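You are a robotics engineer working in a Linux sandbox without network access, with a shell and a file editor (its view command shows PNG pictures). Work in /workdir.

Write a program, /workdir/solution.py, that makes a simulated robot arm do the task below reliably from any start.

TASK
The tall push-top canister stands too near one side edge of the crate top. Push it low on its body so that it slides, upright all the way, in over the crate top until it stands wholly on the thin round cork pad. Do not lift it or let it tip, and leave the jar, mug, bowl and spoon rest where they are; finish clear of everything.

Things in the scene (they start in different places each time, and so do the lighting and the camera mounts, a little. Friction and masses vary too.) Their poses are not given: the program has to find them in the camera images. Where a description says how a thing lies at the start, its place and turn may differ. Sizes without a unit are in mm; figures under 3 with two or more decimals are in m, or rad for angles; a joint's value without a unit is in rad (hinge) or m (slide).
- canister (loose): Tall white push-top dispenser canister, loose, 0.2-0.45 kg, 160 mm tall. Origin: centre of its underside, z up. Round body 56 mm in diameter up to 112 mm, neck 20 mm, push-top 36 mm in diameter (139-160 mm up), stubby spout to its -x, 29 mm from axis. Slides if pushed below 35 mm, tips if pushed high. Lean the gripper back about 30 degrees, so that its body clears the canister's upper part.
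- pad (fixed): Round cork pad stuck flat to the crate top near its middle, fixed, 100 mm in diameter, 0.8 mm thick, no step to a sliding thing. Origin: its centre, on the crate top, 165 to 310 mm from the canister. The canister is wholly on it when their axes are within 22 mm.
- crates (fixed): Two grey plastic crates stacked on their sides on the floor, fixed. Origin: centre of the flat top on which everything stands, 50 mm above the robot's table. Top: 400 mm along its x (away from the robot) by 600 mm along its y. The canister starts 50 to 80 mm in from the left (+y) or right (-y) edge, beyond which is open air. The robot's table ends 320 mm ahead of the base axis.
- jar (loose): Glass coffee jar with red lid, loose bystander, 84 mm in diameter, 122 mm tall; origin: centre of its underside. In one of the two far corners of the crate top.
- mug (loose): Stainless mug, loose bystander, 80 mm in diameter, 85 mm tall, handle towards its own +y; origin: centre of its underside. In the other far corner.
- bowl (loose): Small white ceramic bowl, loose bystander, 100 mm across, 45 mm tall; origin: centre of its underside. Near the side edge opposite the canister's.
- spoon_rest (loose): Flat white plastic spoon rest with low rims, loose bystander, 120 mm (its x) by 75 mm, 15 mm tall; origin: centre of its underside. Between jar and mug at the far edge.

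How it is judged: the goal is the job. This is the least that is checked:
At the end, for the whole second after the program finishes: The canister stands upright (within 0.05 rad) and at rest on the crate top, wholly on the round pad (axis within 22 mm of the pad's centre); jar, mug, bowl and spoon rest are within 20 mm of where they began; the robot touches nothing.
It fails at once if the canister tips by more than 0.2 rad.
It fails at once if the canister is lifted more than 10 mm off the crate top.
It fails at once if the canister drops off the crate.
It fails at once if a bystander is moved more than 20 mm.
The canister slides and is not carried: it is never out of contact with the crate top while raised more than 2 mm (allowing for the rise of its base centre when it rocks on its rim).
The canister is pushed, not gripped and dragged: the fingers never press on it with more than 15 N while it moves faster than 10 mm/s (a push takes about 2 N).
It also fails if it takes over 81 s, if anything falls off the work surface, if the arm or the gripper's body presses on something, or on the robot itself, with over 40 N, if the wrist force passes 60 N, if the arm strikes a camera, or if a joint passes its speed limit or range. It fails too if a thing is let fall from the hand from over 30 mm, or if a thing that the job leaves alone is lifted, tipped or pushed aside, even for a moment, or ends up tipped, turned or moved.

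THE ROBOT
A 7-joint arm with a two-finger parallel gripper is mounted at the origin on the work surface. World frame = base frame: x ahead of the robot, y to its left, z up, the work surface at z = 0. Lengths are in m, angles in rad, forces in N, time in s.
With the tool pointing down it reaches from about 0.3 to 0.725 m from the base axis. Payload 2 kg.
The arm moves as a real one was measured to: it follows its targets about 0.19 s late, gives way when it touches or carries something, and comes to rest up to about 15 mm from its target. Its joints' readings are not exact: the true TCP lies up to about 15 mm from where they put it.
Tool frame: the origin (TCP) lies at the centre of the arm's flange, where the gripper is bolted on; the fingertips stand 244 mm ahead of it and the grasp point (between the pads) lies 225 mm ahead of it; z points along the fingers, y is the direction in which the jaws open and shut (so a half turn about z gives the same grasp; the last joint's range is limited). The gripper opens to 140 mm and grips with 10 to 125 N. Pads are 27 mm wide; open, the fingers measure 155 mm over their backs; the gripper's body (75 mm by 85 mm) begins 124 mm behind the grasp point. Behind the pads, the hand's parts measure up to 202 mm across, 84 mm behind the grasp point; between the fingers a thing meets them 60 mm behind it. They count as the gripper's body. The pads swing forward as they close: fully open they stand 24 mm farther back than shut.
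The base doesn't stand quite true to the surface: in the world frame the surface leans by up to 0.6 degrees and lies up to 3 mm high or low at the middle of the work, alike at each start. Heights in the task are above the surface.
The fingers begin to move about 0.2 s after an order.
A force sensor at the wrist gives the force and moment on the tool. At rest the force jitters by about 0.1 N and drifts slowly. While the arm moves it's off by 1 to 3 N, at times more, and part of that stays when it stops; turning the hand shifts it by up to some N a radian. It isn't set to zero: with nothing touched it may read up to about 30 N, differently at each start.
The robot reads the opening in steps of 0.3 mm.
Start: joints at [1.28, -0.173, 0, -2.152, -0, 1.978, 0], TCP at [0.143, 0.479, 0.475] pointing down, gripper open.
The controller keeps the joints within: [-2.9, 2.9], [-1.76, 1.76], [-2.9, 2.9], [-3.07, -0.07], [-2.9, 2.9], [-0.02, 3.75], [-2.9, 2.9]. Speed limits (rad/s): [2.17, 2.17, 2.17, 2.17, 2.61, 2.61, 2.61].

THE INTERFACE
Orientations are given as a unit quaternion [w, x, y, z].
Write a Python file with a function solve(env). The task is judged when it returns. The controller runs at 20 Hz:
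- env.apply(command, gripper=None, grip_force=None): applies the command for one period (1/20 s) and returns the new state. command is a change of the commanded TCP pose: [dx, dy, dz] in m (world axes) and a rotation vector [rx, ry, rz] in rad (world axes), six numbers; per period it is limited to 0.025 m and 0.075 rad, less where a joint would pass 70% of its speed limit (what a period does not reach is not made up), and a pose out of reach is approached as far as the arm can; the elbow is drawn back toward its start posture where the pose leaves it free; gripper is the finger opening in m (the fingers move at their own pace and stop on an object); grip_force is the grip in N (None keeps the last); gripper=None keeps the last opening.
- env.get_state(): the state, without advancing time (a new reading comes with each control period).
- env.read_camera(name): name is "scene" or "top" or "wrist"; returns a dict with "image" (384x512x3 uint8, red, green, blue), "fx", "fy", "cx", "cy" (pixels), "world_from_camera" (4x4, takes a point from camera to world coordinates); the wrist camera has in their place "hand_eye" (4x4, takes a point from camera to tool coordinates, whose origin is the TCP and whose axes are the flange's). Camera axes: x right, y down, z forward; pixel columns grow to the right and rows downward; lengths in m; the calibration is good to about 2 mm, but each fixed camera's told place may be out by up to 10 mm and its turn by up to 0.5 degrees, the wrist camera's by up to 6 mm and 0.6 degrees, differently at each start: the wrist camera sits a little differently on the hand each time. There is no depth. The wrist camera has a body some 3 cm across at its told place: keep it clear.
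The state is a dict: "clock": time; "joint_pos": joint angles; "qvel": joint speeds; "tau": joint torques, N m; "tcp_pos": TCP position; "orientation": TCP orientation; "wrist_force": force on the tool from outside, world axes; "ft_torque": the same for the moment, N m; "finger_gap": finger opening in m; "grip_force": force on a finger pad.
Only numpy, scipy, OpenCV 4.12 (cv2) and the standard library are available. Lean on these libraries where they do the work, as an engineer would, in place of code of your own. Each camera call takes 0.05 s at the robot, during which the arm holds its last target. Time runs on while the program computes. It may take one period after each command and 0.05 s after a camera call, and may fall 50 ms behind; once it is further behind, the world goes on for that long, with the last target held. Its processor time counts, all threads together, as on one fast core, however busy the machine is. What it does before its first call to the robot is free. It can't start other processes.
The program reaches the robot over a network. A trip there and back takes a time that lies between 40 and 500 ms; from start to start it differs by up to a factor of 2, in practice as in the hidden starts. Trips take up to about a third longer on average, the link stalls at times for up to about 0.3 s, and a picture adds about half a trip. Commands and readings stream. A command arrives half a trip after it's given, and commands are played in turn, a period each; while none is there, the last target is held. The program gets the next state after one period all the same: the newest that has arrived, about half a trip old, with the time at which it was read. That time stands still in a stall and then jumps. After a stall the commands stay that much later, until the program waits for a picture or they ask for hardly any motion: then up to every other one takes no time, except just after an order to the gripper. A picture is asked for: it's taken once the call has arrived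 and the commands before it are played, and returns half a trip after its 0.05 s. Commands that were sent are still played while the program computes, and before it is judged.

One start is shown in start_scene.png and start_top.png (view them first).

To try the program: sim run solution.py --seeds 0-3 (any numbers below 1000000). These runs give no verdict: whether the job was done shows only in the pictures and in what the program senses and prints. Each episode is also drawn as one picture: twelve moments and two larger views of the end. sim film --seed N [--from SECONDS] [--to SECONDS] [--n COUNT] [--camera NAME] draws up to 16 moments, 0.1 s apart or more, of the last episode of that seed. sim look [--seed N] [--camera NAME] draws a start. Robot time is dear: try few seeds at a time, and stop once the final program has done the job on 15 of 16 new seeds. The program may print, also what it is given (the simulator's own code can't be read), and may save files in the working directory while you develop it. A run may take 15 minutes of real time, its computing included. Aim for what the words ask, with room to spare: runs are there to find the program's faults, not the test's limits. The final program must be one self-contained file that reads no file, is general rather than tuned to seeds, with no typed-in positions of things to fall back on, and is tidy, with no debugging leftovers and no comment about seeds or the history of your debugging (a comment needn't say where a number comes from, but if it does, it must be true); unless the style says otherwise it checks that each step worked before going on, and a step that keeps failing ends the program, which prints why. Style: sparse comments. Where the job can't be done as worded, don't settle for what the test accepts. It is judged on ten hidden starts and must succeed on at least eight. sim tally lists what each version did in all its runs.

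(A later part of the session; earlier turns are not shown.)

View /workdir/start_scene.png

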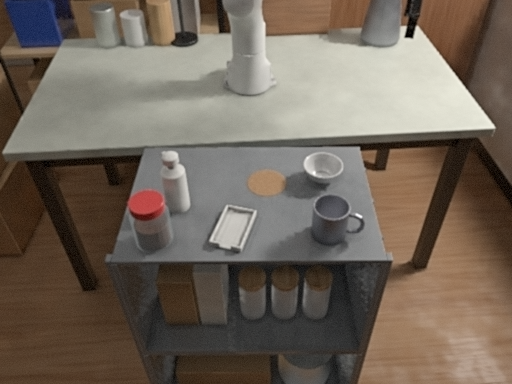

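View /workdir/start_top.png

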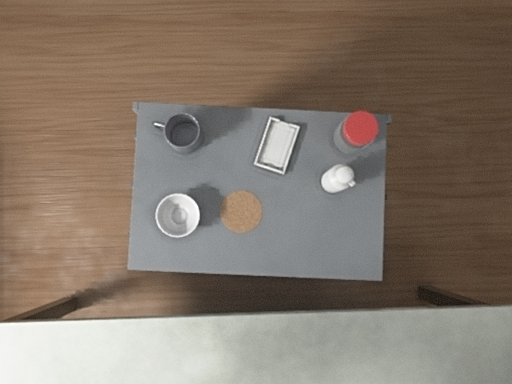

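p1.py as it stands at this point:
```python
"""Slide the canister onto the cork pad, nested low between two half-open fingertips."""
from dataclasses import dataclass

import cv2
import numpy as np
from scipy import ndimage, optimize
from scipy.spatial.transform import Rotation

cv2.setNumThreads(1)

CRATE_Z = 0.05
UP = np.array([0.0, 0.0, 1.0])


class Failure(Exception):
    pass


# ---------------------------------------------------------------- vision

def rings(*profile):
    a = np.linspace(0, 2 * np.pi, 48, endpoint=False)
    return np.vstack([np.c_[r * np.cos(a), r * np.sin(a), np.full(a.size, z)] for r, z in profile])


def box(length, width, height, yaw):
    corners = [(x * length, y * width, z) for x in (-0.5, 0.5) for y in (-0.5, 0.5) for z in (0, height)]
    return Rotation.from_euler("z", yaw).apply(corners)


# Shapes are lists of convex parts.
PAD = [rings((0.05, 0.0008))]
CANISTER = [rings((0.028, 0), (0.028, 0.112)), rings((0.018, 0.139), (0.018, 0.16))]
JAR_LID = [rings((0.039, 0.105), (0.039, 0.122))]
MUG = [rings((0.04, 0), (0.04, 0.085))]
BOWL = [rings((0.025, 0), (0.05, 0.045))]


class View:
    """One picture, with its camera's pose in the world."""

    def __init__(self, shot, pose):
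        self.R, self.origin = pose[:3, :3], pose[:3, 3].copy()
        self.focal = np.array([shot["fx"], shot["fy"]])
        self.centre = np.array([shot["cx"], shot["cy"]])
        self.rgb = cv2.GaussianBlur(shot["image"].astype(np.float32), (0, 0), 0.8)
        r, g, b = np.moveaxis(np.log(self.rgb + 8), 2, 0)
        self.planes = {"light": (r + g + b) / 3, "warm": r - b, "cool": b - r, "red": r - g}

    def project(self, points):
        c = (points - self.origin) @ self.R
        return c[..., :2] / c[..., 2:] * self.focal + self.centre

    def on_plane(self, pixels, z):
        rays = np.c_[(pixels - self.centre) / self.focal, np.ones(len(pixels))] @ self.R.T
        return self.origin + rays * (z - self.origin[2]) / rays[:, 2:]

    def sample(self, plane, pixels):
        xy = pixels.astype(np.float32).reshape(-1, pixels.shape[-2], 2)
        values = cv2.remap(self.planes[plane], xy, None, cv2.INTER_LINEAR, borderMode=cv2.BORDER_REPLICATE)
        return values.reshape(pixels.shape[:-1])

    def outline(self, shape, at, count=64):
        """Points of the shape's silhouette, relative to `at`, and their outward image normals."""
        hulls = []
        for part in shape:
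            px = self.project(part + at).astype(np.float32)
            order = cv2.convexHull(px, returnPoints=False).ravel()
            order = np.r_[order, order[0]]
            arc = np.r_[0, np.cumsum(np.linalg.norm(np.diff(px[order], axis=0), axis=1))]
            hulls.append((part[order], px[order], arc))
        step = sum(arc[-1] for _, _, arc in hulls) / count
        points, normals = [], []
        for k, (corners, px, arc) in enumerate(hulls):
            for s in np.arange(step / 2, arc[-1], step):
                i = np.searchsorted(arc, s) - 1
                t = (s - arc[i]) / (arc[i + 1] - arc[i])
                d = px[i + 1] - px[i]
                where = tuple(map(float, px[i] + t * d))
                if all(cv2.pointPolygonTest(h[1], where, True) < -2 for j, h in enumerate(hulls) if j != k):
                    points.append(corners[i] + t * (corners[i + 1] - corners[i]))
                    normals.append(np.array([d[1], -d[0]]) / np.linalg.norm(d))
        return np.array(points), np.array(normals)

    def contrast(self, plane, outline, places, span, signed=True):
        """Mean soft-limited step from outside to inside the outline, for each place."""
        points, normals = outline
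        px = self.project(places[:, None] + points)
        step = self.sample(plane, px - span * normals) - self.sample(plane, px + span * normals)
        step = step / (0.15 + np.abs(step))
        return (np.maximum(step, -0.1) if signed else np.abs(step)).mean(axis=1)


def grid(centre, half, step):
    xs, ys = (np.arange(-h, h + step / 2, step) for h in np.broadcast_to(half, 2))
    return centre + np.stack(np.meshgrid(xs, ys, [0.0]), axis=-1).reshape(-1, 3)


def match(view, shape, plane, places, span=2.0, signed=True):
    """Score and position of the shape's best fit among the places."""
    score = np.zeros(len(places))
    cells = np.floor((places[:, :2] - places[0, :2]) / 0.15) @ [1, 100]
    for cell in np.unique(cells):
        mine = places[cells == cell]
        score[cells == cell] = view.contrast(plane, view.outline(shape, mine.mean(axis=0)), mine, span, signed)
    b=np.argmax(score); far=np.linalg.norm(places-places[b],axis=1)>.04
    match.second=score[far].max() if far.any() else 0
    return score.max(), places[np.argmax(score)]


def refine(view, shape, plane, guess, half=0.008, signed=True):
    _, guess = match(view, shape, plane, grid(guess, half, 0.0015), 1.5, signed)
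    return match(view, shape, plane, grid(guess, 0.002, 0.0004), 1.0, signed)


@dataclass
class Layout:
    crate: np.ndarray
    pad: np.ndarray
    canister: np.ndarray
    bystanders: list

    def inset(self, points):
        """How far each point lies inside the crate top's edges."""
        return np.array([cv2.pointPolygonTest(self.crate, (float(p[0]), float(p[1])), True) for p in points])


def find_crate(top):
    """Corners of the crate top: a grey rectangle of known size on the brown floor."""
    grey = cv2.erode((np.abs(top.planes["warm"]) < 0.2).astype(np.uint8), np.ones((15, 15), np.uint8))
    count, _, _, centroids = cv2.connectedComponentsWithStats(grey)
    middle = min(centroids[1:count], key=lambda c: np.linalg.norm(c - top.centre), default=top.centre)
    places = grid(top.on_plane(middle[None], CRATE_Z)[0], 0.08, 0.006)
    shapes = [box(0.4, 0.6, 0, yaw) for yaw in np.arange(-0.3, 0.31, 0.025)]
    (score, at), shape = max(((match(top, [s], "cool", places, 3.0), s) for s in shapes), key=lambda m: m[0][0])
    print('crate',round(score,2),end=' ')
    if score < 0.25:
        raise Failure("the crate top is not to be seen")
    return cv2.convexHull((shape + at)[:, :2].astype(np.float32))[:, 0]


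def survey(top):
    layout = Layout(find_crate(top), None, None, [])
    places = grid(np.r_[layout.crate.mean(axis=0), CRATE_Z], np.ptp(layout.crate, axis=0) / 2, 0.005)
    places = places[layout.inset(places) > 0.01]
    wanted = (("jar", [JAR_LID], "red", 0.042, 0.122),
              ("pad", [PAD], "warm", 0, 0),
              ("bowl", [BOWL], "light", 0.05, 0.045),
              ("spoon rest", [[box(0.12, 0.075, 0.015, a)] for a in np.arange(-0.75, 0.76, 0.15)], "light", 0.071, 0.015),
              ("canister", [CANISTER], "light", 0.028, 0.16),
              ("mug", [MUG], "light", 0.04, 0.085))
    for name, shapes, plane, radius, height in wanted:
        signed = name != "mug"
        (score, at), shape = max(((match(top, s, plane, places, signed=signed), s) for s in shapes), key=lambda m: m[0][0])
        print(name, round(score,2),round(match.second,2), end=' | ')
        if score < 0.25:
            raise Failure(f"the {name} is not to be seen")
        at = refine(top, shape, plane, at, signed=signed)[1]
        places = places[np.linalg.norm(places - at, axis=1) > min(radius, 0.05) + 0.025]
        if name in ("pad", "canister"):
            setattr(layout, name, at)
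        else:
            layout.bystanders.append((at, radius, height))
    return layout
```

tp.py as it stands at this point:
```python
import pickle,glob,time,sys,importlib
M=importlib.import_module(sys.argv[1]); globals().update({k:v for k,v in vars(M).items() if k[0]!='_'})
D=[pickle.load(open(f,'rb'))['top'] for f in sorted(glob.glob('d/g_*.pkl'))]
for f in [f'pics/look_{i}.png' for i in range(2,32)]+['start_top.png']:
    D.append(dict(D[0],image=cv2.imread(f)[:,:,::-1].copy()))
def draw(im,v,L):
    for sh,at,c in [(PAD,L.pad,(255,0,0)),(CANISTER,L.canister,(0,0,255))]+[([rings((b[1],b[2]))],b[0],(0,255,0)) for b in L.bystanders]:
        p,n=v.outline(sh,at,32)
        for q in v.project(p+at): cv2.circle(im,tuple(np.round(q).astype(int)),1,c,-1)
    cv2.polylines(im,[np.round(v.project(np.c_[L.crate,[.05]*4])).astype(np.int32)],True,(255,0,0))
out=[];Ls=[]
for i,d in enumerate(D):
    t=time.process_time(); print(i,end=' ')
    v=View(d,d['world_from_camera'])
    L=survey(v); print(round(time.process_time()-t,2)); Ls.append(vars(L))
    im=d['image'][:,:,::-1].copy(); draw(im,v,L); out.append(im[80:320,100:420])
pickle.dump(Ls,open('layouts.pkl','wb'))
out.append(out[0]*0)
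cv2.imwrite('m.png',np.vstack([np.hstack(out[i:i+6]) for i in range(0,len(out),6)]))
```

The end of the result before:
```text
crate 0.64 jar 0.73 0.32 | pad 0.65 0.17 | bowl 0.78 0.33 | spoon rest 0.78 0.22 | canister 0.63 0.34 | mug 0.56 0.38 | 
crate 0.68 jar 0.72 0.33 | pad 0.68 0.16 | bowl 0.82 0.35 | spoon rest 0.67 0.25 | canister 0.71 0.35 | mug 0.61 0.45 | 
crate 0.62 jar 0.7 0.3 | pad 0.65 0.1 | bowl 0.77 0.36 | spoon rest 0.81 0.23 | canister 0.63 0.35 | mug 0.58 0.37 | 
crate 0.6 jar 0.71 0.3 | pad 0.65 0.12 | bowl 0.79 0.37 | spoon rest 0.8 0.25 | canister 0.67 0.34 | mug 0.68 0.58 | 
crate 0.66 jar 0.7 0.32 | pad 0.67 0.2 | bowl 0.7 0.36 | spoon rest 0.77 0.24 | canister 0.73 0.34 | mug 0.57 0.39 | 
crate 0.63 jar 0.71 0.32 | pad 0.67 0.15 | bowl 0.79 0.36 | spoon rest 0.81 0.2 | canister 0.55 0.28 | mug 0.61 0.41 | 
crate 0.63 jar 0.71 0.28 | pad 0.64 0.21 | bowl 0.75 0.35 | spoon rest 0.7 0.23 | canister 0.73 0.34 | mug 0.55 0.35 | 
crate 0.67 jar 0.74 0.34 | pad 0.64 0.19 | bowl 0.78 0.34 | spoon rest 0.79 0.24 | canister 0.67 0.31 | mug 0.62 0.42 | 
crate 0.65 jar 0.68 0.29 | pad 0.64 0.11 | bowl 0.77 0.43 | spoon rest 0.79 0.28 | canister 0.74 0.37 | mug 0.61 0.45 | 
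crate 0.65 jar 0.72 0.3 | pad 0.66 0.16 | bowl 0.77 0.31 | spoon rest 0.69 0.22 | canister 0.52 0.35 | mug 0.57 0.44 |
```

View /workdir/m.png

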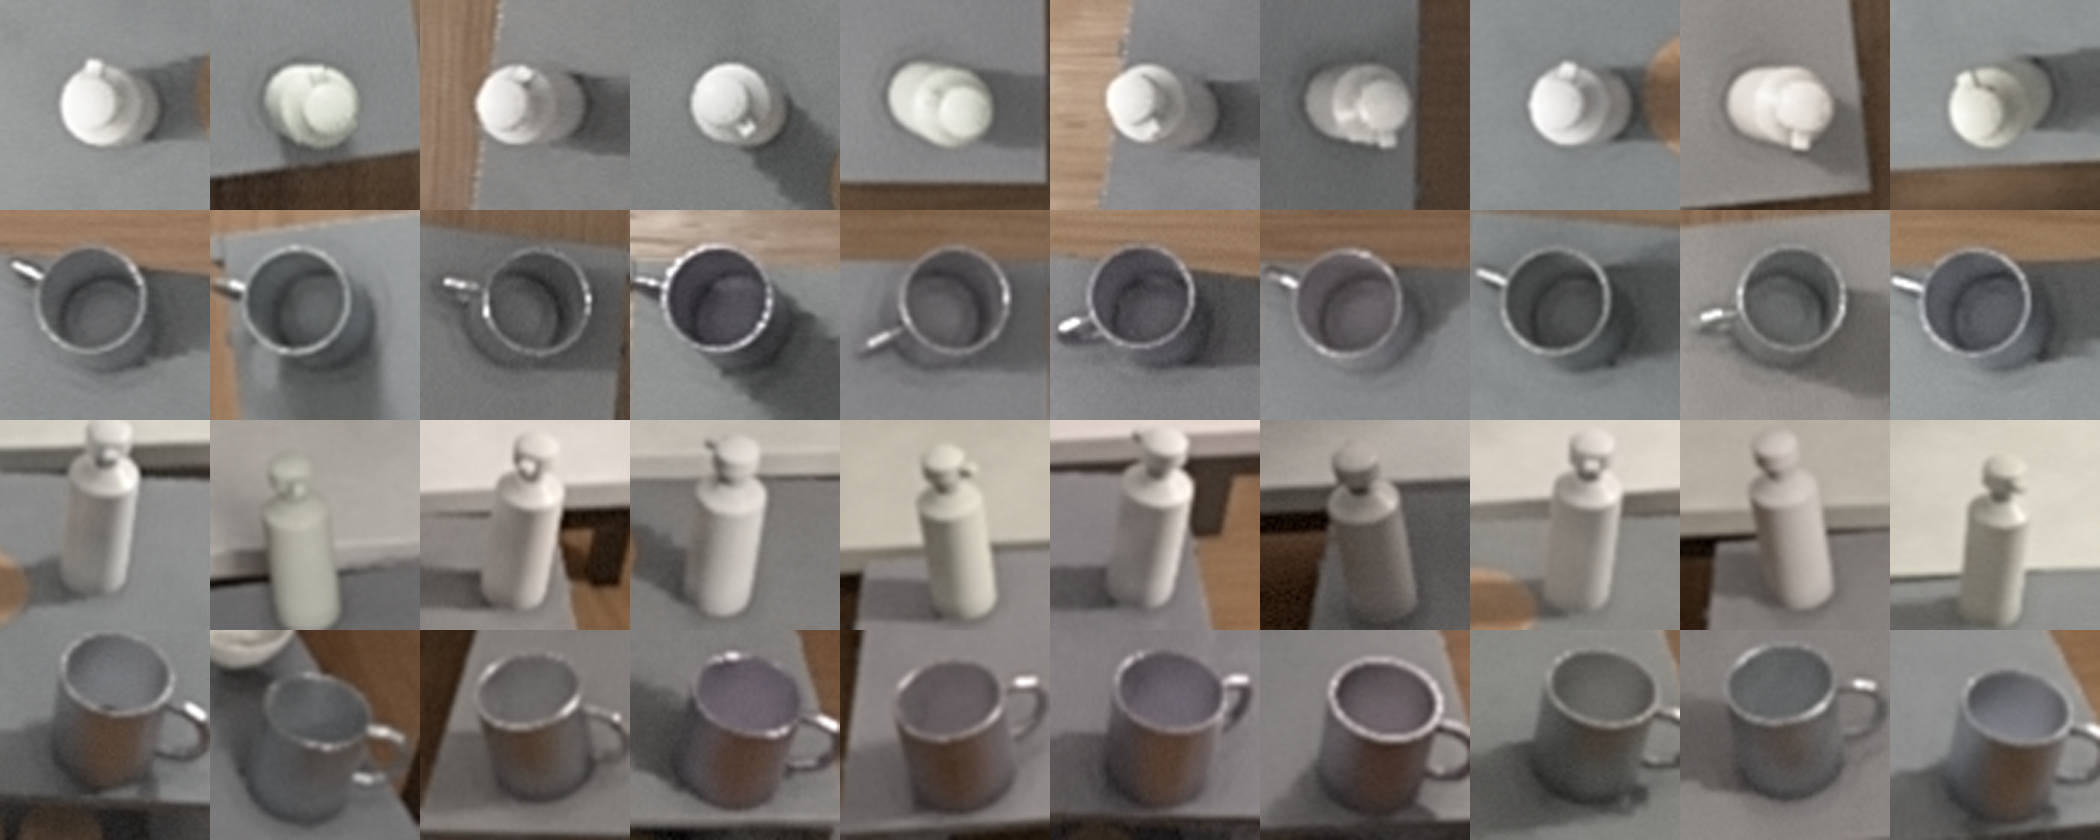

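```bash
cd /workdir; cat > solution.py <<'E'
"""Slide the canister onto the cork pad, nested low between two half-open fingertips."""
from collections import deque
from dataclasses import dataclass

import cv2
import numpy as np
from numpy.linalg import norm
from scipy.spatial.transform import Rotation

cv2.setNumThreads(1)

DT = 0.05
UP = np.array([0.0, 0.0, 1.0])
CRATE_Z = 0.05
RADIUS, HEIGHT = 0.028, 0.16          # the canister's
FINGER, PAD_HALF = 0.244, 0.0135      # flange to fingertips; half a finger pad's width
GAP = 0.036
LEAN, TRAVEL_LEAN = np.radians(30), np.radians(12)
# Fingertip heights above the crate top.
PUSH_HEIGHT, TRAVEL_HEIGHT = 0.016, 0.21
# How far the axis of the nested canister lies ahead of the fingertips.
NEST = PAD_HALF * np.cos(LEAN) + np.sqrt(RADIUS ** 2 - (GAP / 2) ** 2)
STANDOFF = 0.028
PUSH_SPEED = 0.028
ON_PAD = 0.022


class Failure(Exception):
    pass


def flat(vector):
    return vector * [1, 1, 0]


def heading(yaw):
    return np.array([np.cos(yaw), np.sin(yaw), 0.0])


# ---------------------------------------------------------------- vision

def rings(*profile):
    a = np.linspace(0, 2 * np.pi, 48, endpoint=False)
    return np.vstack([np.c_[r * np.cos(a), r * np.sin(a), np.full(a.size, z)] for r, z in profile])


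def box(length, width, heights, yaw):
    corners = [(x * length, y * width, z) for x in (-0.5, 0.5) for y in (-0.5, 0.5) for z in heights]
    return Rotation.from_euler("z", yaw).apply(corners)


# A shape is a list of convex parts.
PAD = [rings((0.05, 0.0008))]
CANISTER = [rings((RADIUS, 0), (RADIUS, 0.112), (0.01, 0.126)), rings((0.018, 0.139), (0.018, 0.158))]
JAR_LID = [rings((0.039, 0.105), (0.039, 0.122))]
MUG_MOUTH = [rings((0.036, 0.085))]
BOWL = [rings((0.025, 0), (0.05, 0.045))]
SPOON_RESTS = [[box(0.12, 0.075, (0, 0.015), yaw)] for yaw in np.arange(0, np.pi, 0.15)]


class View:
    """One picture, with its camera's pose in the world."""

    def __init__(self, shot, R, origin):
        self.R, self.origin = R, origin
        self.focal = np.array([shot["fx"], shot["fy"]])
        self.centre = np.array([shot["cx"], shot["cy"]])
        rgb = cv2.GaussianBlur(shot["image"].astype(np.float32), (0, 0), 0.8)
        r, g, b = np.moveaxis(np.log(rgb + 8), 2, 0)
        light = (r + g + b) / 3
        self.planes = {"light": light, "dark": -light, "warm": r - b, "cool": b - r, "red": r - g}

    def project(self, points):
        c = (points - self.origin) @ self.R
        return c[..., :2] / c[..., 2:] * self.focal + self.centre

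    def sample(self, plane, pixels):
        xy = pixels.astype(np.float32).reshape(len(pixels), -1, 2)
        values = cv2.remap(self.planes[plane], xy, None, cv2.INTER_LINEAR, borderMode=cv2.BORDER_REPLICATE)
        return values.reshape(pixels.shape[:-1])

    def outline(self, shape, at, count=64):
        """Points on the shape's silhouette, relative to `at`, and their outward image normals."""
        hulls = []
        for part in shape:
            px = self.project(part + at).astype(np.float32)
            order = cv2.convexHull(px, returnPoints=False).ravel()
            order = np.r_[order, order[0]]
            arc = np.r_[0, np.cumsum(norm(np.diff(px[order], axis=0), axis=1))]
            hulls.append((part[order], px[order], arc))
        step = sum(arc[-1] for _, _, arc in hulls) / count
        points, normals = [], []
        for k, (corners, px, arc) in enumerate(hulls):
            s = np.arange(step / 2, arc[-1], step)
            i = np.searchsorted(arc, s) - 1
            t = ((s - arc[i]) / (arc[i + 1] - arc[i]))[:, None]
            edge = px[i + 1] - px[i]
            others = [hull[1] for j, hull in enumerate(hulls) if j != k]
            bare = [all(cv2.pointPolygonTest(o, tuple(p), True) < -2 for o in others) for p in px[i] + t * edge]
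            points.append((corners[i] + t * (corners[i + 1] - corners[i]))[bare])
            normals.append((edge[:, ::-1] * [1, -1] / norm(edge, axis=1, keepdims=True))[bare])
        return np.vstack(points), np.vstack(normals)

    def match(self, shape, plane, places, span=2.0):
        """Score and place of the outline with the clearest step up from outside to inside."""
        score = np.zeros(len(places))
        cells = np.floor((places - places.min(axis=0)) / 0.2) @ [1, 100, 0]
        for cell in np.unique(cells):
            mine = places[cells == cell]
            points, normals = self.outline(shape, mine.mean(axis=0))
            px = self.project(mine[:, None] + points)
            step = self.sample(plane, px - span * normals) - self.sample(plane, px + span * normals)
            score[cells == cell] = np.maximum(step / (0.15 + np.abs(step)), -0.1).mean(axis=1)
        return score.max(), places[np.argmax(score)]

    def find(self, name, shapes, plane, places, least=0.25):
        fits = [(*self.match(shape, plane, places), shape) for shape in shapes]
        score, at, shape = max(fits, key=lambda fit: fit[0])
        if score < least:
            raise Failure(f"the {name} is not to be seen")
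        at = self.match(shape, plane, grid(at, 0.006, 0.0015), 1.5)[1]
        return self.match(shape, plane, grid(at, 0.002, 0.0005), 1.0)[1]


def grid(centre, half, step):
    xs, ys = (np.arange(-h, h + step / 2, step) for h in np.broadcast_to(half, 2))
    return centre + np.stack(np.meshgrid(xs, ys, [0.0]), axis=-1).reshape(-1, 3)


@dataclass
class Layout:
    crate: np.ndarray       # corners of the top
    pad: np.ndarray
    canister: np.ndarray
    bystanders: list        # upright cylinders: (base centre, radius, height)

    def shift(self, by):
        self.crate, self.pad, self.canister = self.crate + by, self.pad + by, self.canister + by
        self.bystanders = [(at + by, radius, height) for at, radius, height in self.bystanders]


def inset(crate, points):
    """How far each point lies inside the crate top's edges."""
    polygon = cv2.convexHull(crate[:, :2].astype(np.float32))
    return np.array([cv2.pointPolygonTest(polygon, tuple(p), True) for p in points[:, :2]])


def find_crate(top):
    at = top.origin + top.R[:, 2] * (CRATE_Z - top.origin[2]) / top.R[2, 2]
    yaw = 0.0
    for half, step, span in ((0.16, 0.016, 6.0), (0.016, 0.004, 2.0)):
        fits = [(*top.match([box(0.4, 0.6, [0], a)], "cool", grid(at, half, step), span), a)
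                for a in yaw + np.arange(-8, 9) * step * 2.5]
        score, at, yaw = max(fits, key=lambda fit: fit[0])
    if score < 0.25:
        raise Failure("the crate top is not to be seen")
    return at + box(0.4, 0.6, [0], yaw)


def find_handle(top, mug):
    """The direction in which a bright bar sticks out of the mug."""
    def score(yaw):
        bar = box(0.024, 0.007, [0.072], yaw)
        return top.match([bar], "light", grid(mug + 0.057 * heading(yaw), 0.002, 0.002), 1.5)[0]
    return heading(max(np.arange(0, 2 * np.pi, 0.07), key=score))


def survey(top):
    crate = find_crate(top)
    places = grid(crate.mean(axis=0), np.ptp(crate[:, :2], axis=0) / 2, 0.005)
    places = places[inset(crate, places) > 0.01]
    crate_light = np.median(top.sample("light", top.project(places)))

    def take(name, shapes, plane, radius, white_at=None):
        nonlocal places
        likely = places
        if white_at is not None:
            likely = places[top.sample("light", top.project(places + white_at * UP)) > crate_light + 0.1]
        if not len(likely):
            raise Failure(f"the {name} is not to be seen")
        at = top.find(name, shapes, plane, likely)
        places = places[norm(places - at, axis=1) > radius + 0.025]
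        return at

    jar = take("jar", [JAR_LID], "red", 0.042)
    pad = top.find("pad", [PAD], "warm", places)
    bowl = take("bowl", [BOWL], "light", 0.05)
    rest = take("spoon rest", SPOON_RESTS, "light", 0.05, white_at=0.0)
    canister = take("canister", [CANISTER], "light", RADIUS, white_at=HEIGHT)
    mug = take("mug", [MUG_MOUTH], "dark", 0.04)
    handle = mug + 0.056 * find_handle(top, mug)
    return Layout(crate, pad, canister, [(jar, 0.042, 0.122), (bowl, 0.05, 0.045), (rest, 0.071, 0.015),
                                         (mug, 0.04, 0.085), (handle, 0.022, 0.08)])


# ---------------------------------------------------------------- planning
# A pose is [x, y, z, yaw, lean]: the fingertips' place, the way they push, and the hand's lean back.

def pose_at(point, height, yaw, lean=LEAN):
    return np.r_[point + height * UP, yaw, lean]


def behind(canister, yaw, back=0.0):
    return pose_at(canister - (NEST + back) * heading(yaw), PUSH_HEIGHT, yaw)


def raised(pose):
    return np.r_[pose[:3] + (TRAVEL_HEIGHT - PUSH_HEIGHT) * UP, pose[3], TRAVEL_LEAN]


def attitude(poses):
    """The tool's orientation; the wrist camera is on the leading side."""
    return Rotation.from_euler("ZY", np.stack([poses[..., 3], np.pi - poses[..., 4]], axis=-1))


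def hand_hull():
    stations = [0.0, 0.06, 0.101, 0.115, 0.165, 0.185, FINGER]
    half_width = [0.045, 0.07, 0.068, 0.065, 0.052, GAP / 2 + 0.012, GAP / 2 + 0.009]
    half_depth = [0.0375, 0.0375, 0.0375, 0.02, 0.02, PAD_HALF, PAD_HALF]
    return np.array([(i * np.interp(z, stations, half_depth), j * np.interp(z, stations, half_width), z - FINGER)
                     for z in np.linspace(0.06, FINGER, 14) for i in (-1, 1) for j in (-1, 0, 1)])


HAND = hand_hull()


def distance(points, cylinders):
    gaps = [np.hypot(np.maximum(norm(points[..., :2] - at[:2], axis=-1) - radius, 0),
                     np.maximum(points[..., 2] - at[2] - height, 0)) for at, radius, height in cylinders]
    return np.min(gaps, axis=0)


def clearance(poses, cylinders):
    points = poses[:, None, :3] + HAND @ attitude(poses).as_matrix().transpose(0, 2, 1)
    return distance(points, cylinders).min(axis=1)


def stretch(poses):
    """Shoulder-to-wrist distance, as a share of the straight arm's."""
    axis = attitude(poses).as_matrix()[:, :, 2]
    wrist = poses[:, :3] - (FINGER + 0.107) * axis - 0.333 * UP
    along = np.sum(wrist * axis, axis=1)
    return np.hypot(along, np.sqrt(np.sum(wrist ** 2, axis=1) - along ** 2) - 0.088) / 0.719


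def arc(start, goal, bend, crab, count=25):
    """Rows [x, y, z, hand yaw] of a path that sets off `bend` from the straight line."""
    chord = goal - start
    # Kept within a half turn of straight ahead, as the last joint's range demands.
    yaw = np.arctan2(chord[1], chord[0])
    control = start + norm(chord) / 2 / np.cos(bend) * heading(yaw + bend)
    t = np.linspace(0, 1, count)[:, None]
    points = (1 - t) ** 2 * start + 2 * t * (1 - t) * control + t ** 2 * goal
    return np.c_[points, yaw + bend * (1 - 2 * t) + crab]


def plan_push(layout):
    """The straightest path that keeps hand and canister clear, on the crate, and within reach."""
    options = []
    for bend in np.radians(np.arange(-60, 61, 7.5)):
        for crab in np.radians([-20, -10, 0, 10, 20]):
            path = arc(layout.canister, layout.pad, bend, crab)
            ends = [behind(row[:3], row[3], STANDOFF) for row in path[[0, -1]]]
            poses = np.vstack([[behind(row[:3], row[3]) for row in path]]
                              + [np.linspace(end, raised(end), 8) for end in ends])
            room = min(clearance(poses, layout.bystanders).min(),
                       distance(path[:, :3], layout.bystanders).min() - RADIUS)
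            edge = inset(layout.crate, path)
            outward = min(edge[0], 0.06) - edge.min()
            reach = stretch(poses).max()
            cost = (bend ** 2 + 3 * crab ** 2 + (max(0.04 - room, 0) / 0.018) ** 2
                    + (max(reach - 0.9, 0) / 0.05) ** 2 + (max(outward, 0) / 0.005) ** 2)
            if room > 0.008 and reach < 0.985 and outward < 0.01 and np.abs(path[:, 3]).max() < 2.7:
                options.append((cost, path, (np.degrees(bend), np.degrees(crab), room, reach)))
    if not options:
        raise Failure("no push is both clear of the bystanders and within reach")
    best = min(options, key=lambda option: option[0])
    print('plan', np.round(best[2], 3))
    return best[1]


def plan_touch(layout, start):
    """The free spot of crate top nearest to the push's start."""
    spots = grid(start[:3] - PUSH_HEIGHT * UP, 0.25, 0.0125)
    spots = spots[inset(layout.crate, spots) > 0.04]
    poses = np.array([pose_at(spot, PUSH_HEIGHT, start[3]) for spot in spots])
    things = layout.bystanders + [(layout.canister, RADIUS, HEIGHT)]
    free = stretch(poses) < max(0.92, stretch(start[None])[0])
    for share in np.linspace(0, 1, 6):
        lifted = poses + share * (raised(start) - start)
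        free[free] = clearance(lifted[free], things) > 0.025
    if not free.any():
        raise Failure("no free spot to feel the crate top's height")
    return min(poses[free], key=lambda pose: norm(pose[:3] - start[:3]))


# ---------------------------------------------------------------- motion

def rotation_of(state):
    return Rotation.from_quat(np.roll(state["orientation"], -1))


class Arm:
    """Streams poses, and slowly trims out the distance by which the fingertips miss them."""

    def __init__(self, env):
        self.env = env
        self.state = env.get_state()
        self.sent_pos, self.sent_rot = self.state["tcp_pos"], rotation_of(self.state)
        self.pose = np.r_[self.tip, self.yaw, 0.0]
        self.recent = deque([self.pose[:3]], maxlen=22)
        self.trim = np.zeros(3)
        self.forces = deque([self.state["wrist_force"]], maxlen=3)
        self.tare()

    @property
    def tip(self):
        return self.state["tcp_pos"] + rotation_of(self.state).apply(FINGER * UP)

    @property
    def yaw(self):
        across = rotation_of(self.state).as_matrix()[:, 1]
        return np.arctan2(-across[0], across[1])

    @property
    def force(self):
        return np.mean(self.forces, axis=0) - self.force_zero

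    def tare(self):
        self.force_zero = np.mean(self.forces, axis=0)

    def step(self, pose, gain=0.8, force_limit=20.0):
        # The readings lag, so the miss is taken from the nearest point of the recent path.
        recent = np.array(self.recent)
        misses = np.vstack([recent, (recent[1:] + recent[:-1]) / 2]) - self.tip
        miss = misses[np.argmin(norm(misses, axis=1))]
        self.trim = np.clip(self.trim + gain * DT * np.clip(miss, -0.01, 0.01), -0.03, 0.03)
        rot = attitude(pose)
        pos = pose[:3] + self.trim - rot.apply(FINGER * UP)
        self.state = self.env.apply(np.r_[pos - self.sent_pos, (rot * self.sent_rot.inv()).as_rotvec()], gripper=GAP)
        self.pose, self.sent_pos, self.sent_rot = pose, pos, rot
        self.recent.append(pose[:3])
        self.forces.append(self.state["wrist_force"])
        if norm(self.force) > force_limit:
            raise Failure(f"the hand met something unexpected ({norm(self.force):.0f} N)")

    def move(self, goal, speed=0.2, gain=0.0):
        start = self.pose
        duration = 1.5 * max(norm(goal[:3] - start[:3]) / speed, norm(goal[3:] - start[3:]) / 0.9, 0.2)
        for t in np.linspace(0, 1, int(duration / DT) + 2)[1:]:
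            self.step(start + (3 - 2 * t) * t * t * (goal - start), gain)

    def settle(self, tolerance=np.inf, gain=0.8, patience=3.0):
        """Hold the pose until the fingertips stand still, and near enough to it."""
        tips = deque(maxlen=5)
        last = None
        for n in range(int(patience / DT)):
            self.step(self.pose, gain)
            if self.state["clock"] != last:
                tips.append(self.tip)
            last = self.state["clock"]
            still = n >= 10 and len(tips) == 5 and norm(tips[-1] - tips[0]) < 0.0008
            if still and norm(self.tip - self.pose[:3]) < tolerance:
                return
        if norm(self.tip - self.pose[:3]) > 0.02:
            raise Failure("the arm does not reach its target")

    def look(self):
        shot = self.env.read_camera("wrist")
        self.step(self.pose, gain=0.0)
        R, mount = rotation_of(self.state).as_matrix(), np.asarray(shot["hand_eye"])
        return View(shot, R @ mount[:3, :3], self.state["tcp_pos"] + R @ mount[:3, 3])


def look_down(env):
    shot = env.read_camera("top")
    pose = np.asarray(shot["world_from_camera"])
    return View(shot, pose[:3, :3], pose[:3, 3])


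# ---------------------------------------------------------------- the job

def see_canister(view, guess, half):
    return view.find("canister", [CANISTER], "light", grid(guess, half, 0.003))


def see_pad(view, guess, half):
    return view.find("pad", [PAD], "warm", grid(guess, half, 0.003), least=0.15)


def touch_crate(arm, pose):
    """The crate top's height by the arm's own readings."""
    arm.move(pose + [0, 0, 0.022, 0, 0])
    arm.settle(0.004)
    arm.tare()
    while arm.force[2] < 5.0:
        if arm.pose[2] < pose[2] - 0.05:
            raise Failure("the fingertips do not meet the crate top")
        arm.step(arm.pose - [0, 0, 0.012 * DT, 0, 0], gain=0.0, force_limit=35.0)
    lean = np.arccos(-rotation_of(arm.state).as_matrix()[2, 2])
    height = arm.tip[2] - PAD_HALF * np.sin(lean)
    for _ in range(10):
        arm.step(arm.pose + [0, 0, 0.06 * DT, 0, 0], gain=0.0, force_limit=40.0)
    return height


def slide(arm, poses):
    """Follow the poses at pushing speed."""
    poses = np.vstack([arm.pose, poses])
    steps = np.diff(poses, axis=0)
    times = np.r_[0, np.cumsum(np.maximum(norm(steps[:, :3], axis=1) / PUSH_SPEED, np.abs(steps[:, 3]) / 0.3))]
    for t in np.linspace(0, times[-1], int(times[-1] / DT) + 2)[1:]:
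        arm.step(np.array([np.interp(t, times, column) for column in poses.T]), force_limit=14.0)
    arm.settle(gain=0.0)


def push(arm, layout, path):
    """Push along the path in legs, steering by the wrist camera between them."""
    layout.canister = see_canister(arm.look(), layout.canister, 0.024)
    share = np.linspace(0, 1, len(path))[:, None]
    path = path + (1 - share) * np.r_[layout.canister - path[0, :3], 0]
    print('start',layout.canister.round(4))
    arm.move(behind(path[0, :3], path[0, 3], STANDOFF - 0.008), speed=0.04, gain=0.8)
    arm.settle(0.003, patience=2.0)
    arm.tare()

    along = np.r_[0, np.cumsum(norm(np.diff(path[:, :3], axis=0), axis=1))]
    legs = max(int(np.ceil((along[-1] - 0.055) / 0.11)), 0)
    marks = np.linspace(min(0.03, along[-1] / 2), along[-1] - 0.025, legs + 1)
    done = 0
    for stop in np.unique(np.r_[np.searchsorted(along, marks), len(path) - 1]):
        slide(arm, [behind(row[:3], row[3]) for row in path[done:stop + 1]])
        done = stop + 1
        view = arm.look()
        nest = flat(arm.tip + NEST * heading(arm.yaw)) + layout.pad[2] * UP
        layout.canister = see_canister(view, nest, 0.036)
        off = layout.canister - nest
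        if along[-1] - along[stop] < 0.13:
            layout.pad = see_pad(view, layout.pad, 0.021)
        print('leg',arm.state['clock'],'off',(off*1e3).round(1),'pad',layout.pad.round(4),'rem',((layout.pad-layout.canister)*1e3).round(1),'miss',((arm.tip-arm.pose[:3])*1e3).round(1))
        if norm(off) > 0.018:
            print("the canister slipped off the fingertips")
            return
        ramp = np.clip((along - along[stop]) / max(along[-1] - along[stop], 1e-6), 0, 1)[:, None]
        path = path + ramp * np.r_[layout.pad - off - path[-1, :3], 0]


def withdraw(arm):
    arm.move(arm.pose - np.r_[STANDOFF * heading(arm.pose[3]), 0, 0], speed=0.05)
    arm.move(raised(arm.pose))
    arm.settle(gain=0.0)


def hover(arm, pose):
    arm.move(raised(pose), speed=0.3)
    arm.settle(0.005, patience=2.0)


def do_job(env):
    layout = survey(look_down(env))
    arm = Arm(env)
    path = plan_push(layout)
    start = behind(path[0, :3], path[0, 3], STANDOFF)
    arm.move(arm.pose + [0, 0, 0.05, 0, 0])
    hover(arm, start)
    by=see_canister(arm.look(), layout.canister, 0.045) - layout.canister
    layout.shift(by)
    print('shift',by.round(4),arm.state['clock'])
    start[:3] += by
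    spot = plan_touch(layout, start)
    arm.move(raised(spot))
    z = touch_crate(arm, spot)
    print('touch',spot.round(3),round(z,4),arm.state['clock'])
    layout.shift((z - layout.pad[2]) * UP)
    arm.move(raised(spot))

    path = plan_push(layout)
    start = behind(path[0, :3], path[0, 3], STANDOFF)
    hover(arm, start)
    arm.move(start + [0, 0, 0.015, 0, 0])
    arm.settle(0.004)
    push(arm, layout, path)
    withdraw(arm)
    view = arm.look()
    layout.canister = see_canister(view, layout.canister, 0.024)
    layout.pad = see_pad(view, layout.pad, 0.024)
    print('final', ((layout.pad-layout.canister)*1e3).round(1))


def solve(env):
    try:
        do_job(env)
    except Failure as reason:
        print(f"Stopped: {reason}")
E
cat > wrap.py <<'E'

import pickle as _p, time as _t
class _Log:
    def __init__(s,env): s.e=env; s.rows=[]; s.shots=[]; s.arm=None
    def get_state(s): return s.e.get_state()
    def apply(s,c,**k):
        st=s.e.apply(c,**k); a=_A[0]
        s.rows.append((st,a.pose.copy(),a.trim.copy(),np.array(c))); return st
    def read_camera(s,n):
        r=s.e.read_camera(n); s.shots.append((n,r,len(s.rows))); return r
_A=[None];_F=[]
_i=Arm.__init__
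def _init(s,env): _A[0]=s; _i(s,env)
Arm.__init__=_init
_f=View.find
def _find(s,name,shapes,plane,places,**k):
    at=_f(s,name,shapes,plane,places,**k); _F.append((len(_L[0].shots)-1,name,at,s.R,s.origin)); return at
View.find=_find
_solve=solve;_L=[None]
def solve(env):
    L=_L[0]=_Log(env)
    try: _solve(L)
    finally:
        for n in ('scene','top'): L.read_camera(n)
        f=f'd/r_{_t.time_ns()}.pkl'; print(f)
        _p.dump((L.rows,L.shots,_F),open(f,'wb'))
E
sed -i "s/v=View(d,d\['world_from_camera'\])/P=d['world_from_camera'];v=View(d,P[:3,:3],P[:3,3])/; s/np.c_\[L.crate,\[.05\]\*4\]/L.crate[[0,1,3,2]]/; s/L=survey(v); print(round(time.process_time()-t,2))/L=survey(v); print(round(time.process_time()-t,2),end=' ');t=time.process_time();pa=plan_push(L);st=behind(pa[0,:3],pa[0,3],STANDOFF);sp=plan_touch(L,st);print('    ',round(time.process_time()-t,2),(sp-st)[:2].round(3),round(norm(L.pad-L.canister),3),inset(L.crate,L.canister[None]).round(3))/; s/draw(im,v,L); out/draw(im,v,L); cv2.polylines(im,[v.project(pa[:,:3]).astype(np.int32)],False,(0,255,255)); [cv2.circle(im,tuple(q.astype(int)),0,c) for s_,c in ((st,(0,0,0)),(sp,(255,0,255))) for q in v.project((s_[:3]+attitude(s_).apply(HAND))*[1,1,0]+[0,0,.1])]; out/" tp.py; OMP_NUM_THREADS=1 python3 tp.py solution | paste - -
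```

View /workdir/m.png

```text
0 0.45 plan [0.    0.    0.061 0.836]	     0.18 [0.    0.013] 0.11 [0.133]
1 0.37 plan [0.    0.    0.107 0.722]	     0.13 [0.088 0.013] 0.206 [0.049]
2 0.45 plan [0.    0.    0.104 0.882]	     0.17 [ 0.05  -0.225] 0.235 [0.048]
3 0.44 plan [ 7.5   10.     0.079  0.9  ]	     0.19 [0.    0.013] 0.13 [0.16]
4 0.41 plan [0.    0.    0.127 0.79 ]	     0.18 [0.088 0.013] 0.202 [0.066]
5 0.51 plan [15.    10.     0.056  0.903]	     0.21 [-0.075 -0.037] 0.259 [0.054]
6 0.64 plan [0.    0.    0.043 0.889]	     0.17 [-0.087  0.05 ] 0.257 [0.056]
7 0.65 plan [0.    0.    0.094 0.793]	     0.23 [0.    0.013] 0.09 [0.105]
8 0.56 plan [0.    0.    0.095 0.831]	     0.22 [0.125 0.038] 0.273 [0.074]
9 0.56 plan [0.    0.    0.042 0.683]	     0.24 [0.025 0.038] 0.189 [0.053]
10 0.43 plan [0.    0.    0.078 0.838]	     0.21 [0.    0.013] 0.181 [0.106]
11 0.55 plan [0.    0.    0.098 0.655]	     0.22 [ 0.013 -0.012] 0.188 [0.055]
12 0.5 plan [  0.    -20.      0.031   0.89 ]	     0.2 [-0.075  0.013] 0.193 [0.097]
13 0.59 plan [22.5   10.     0.077  0.906]	     0.21 [-0.062 -0.012] 0.172 [0.091]
14 0.48 plan [ 7.5   20.     0.043  0.896]	     0.17 [0.    0.013] 0.156 [0.15]
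15 0.41 plan [0.    0.    0.079 0.826]	     0.18 [ 0.088 -0.012] 0.239 [0.066]
16 0.44 plan [0.    0.    0.093 0.786]	     0.2 [0.    0.013] 0.162 [0.134]
17 0.43 plan [-22.5   -10.      0.044   0.902]	     0.2 [-0.05   0.013] 0.205 [0.093]
18 0.48 plan [2.25e+01 2.00e+01 1.70e-02 9.68e-01]	     0.2 [-0.012  0.   ] 0.206 [0.094]
19 0.49 plan [0.    0.    0.105 0.781]	     0.2 [-0.05  0.  ] 0.213 [0.108]
20 0.4 plan [ -7.5   -10.      0.042   0.886]	     0.17 [-0.05  0.  ] 0.151 [0.11]
21 0.39 plan [0.    0.    0.077 0.689]	     0.19 [ 0.    -0.012] 0.235 [0.066]
22 0.48 plan [0.    0.    0.076 0.785]	     0.21 [0.    0.013] 0.082 [0.135]
23 0.48 plan [ -7.5   -20.      0.042   0.911]	     0.2 [-0.05   0.013] 0.25 [0.095]
24 0.44 plan [0.    0.    0.099 0.748]	     0.21 [ 0.    -0.012] 0.18 [0.086]
25 0.42 plan [0.    0.    0.106 0.663]	     0.21 [0.025 0.025] 0.162 [0.043]
26 0.53 plan [0.    0.    0.081 0.892]	     0.19 [0.063 0.225] 0.25 [0.055]
27 0.51 plan [0.    0.    0.064 0.731]	     0.22 [ 0.    -0.012] 0.181 [0.071]
28 0.48 plan [0.    0.    0.089 0.83 ]	     0.19 [0.    0.013] 0.203 [0.07]
29 0.54 plan [-7.5   0.    0.05  0.91]	     0.2 [ 0.    -0.012] 0.123 [0.141]
30 0.46 plan [0.    0.    0.048 0.696]	     0.2 [ 0.    -0.012] 0.198 [0.071]
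31 0.47 plan [0.    0.    0.064 0.842]	     0.19 [0.    0.013] 0.229 [0.119]
32 0.49 plan [-15.      0.      0.044   0.894]	     0.19 [-0.075  0.025] 0.269 [0.08]
33 0.48 plan [0.    0.    0.105 0.855]	     0.18 [ 0.138 -0.1  ] 0.255 [0.064]
34 0.47 plan [0.    0.    0.064 0.839]	     0.18 [-0.062 -0.012] 0.182 [0.094]
35 0.46 plan [ 7.5   10.     0.034  0.876]	     0.2 [0.    0.013] 0.229 [0.142]
36 0.44 plan [22.5   20.     0.031  0.927]	     0.2 [0.    0.013] 0.197 [0.122]
37 0.46 plan [0.    0.    0.087 0.884]	     0.17 [-0.012  0.238] 0.22 [0.074]
38 0.44 plan [-15.    -20.      0.043   0.906]	     0.2 [-0.05   0.038] 0.192 [0.065]
39 0.51 plan [0.    0.    0.056 0.722]	     0.19 [ 0.    -0.012] 0.205 [0.083]
40 0.42 plan [-7.50e+00 -2.00e+01  1.40e-02  9.56e-01]	     0.2 [-0.012 -0.012] 0.226 [0.128]
```

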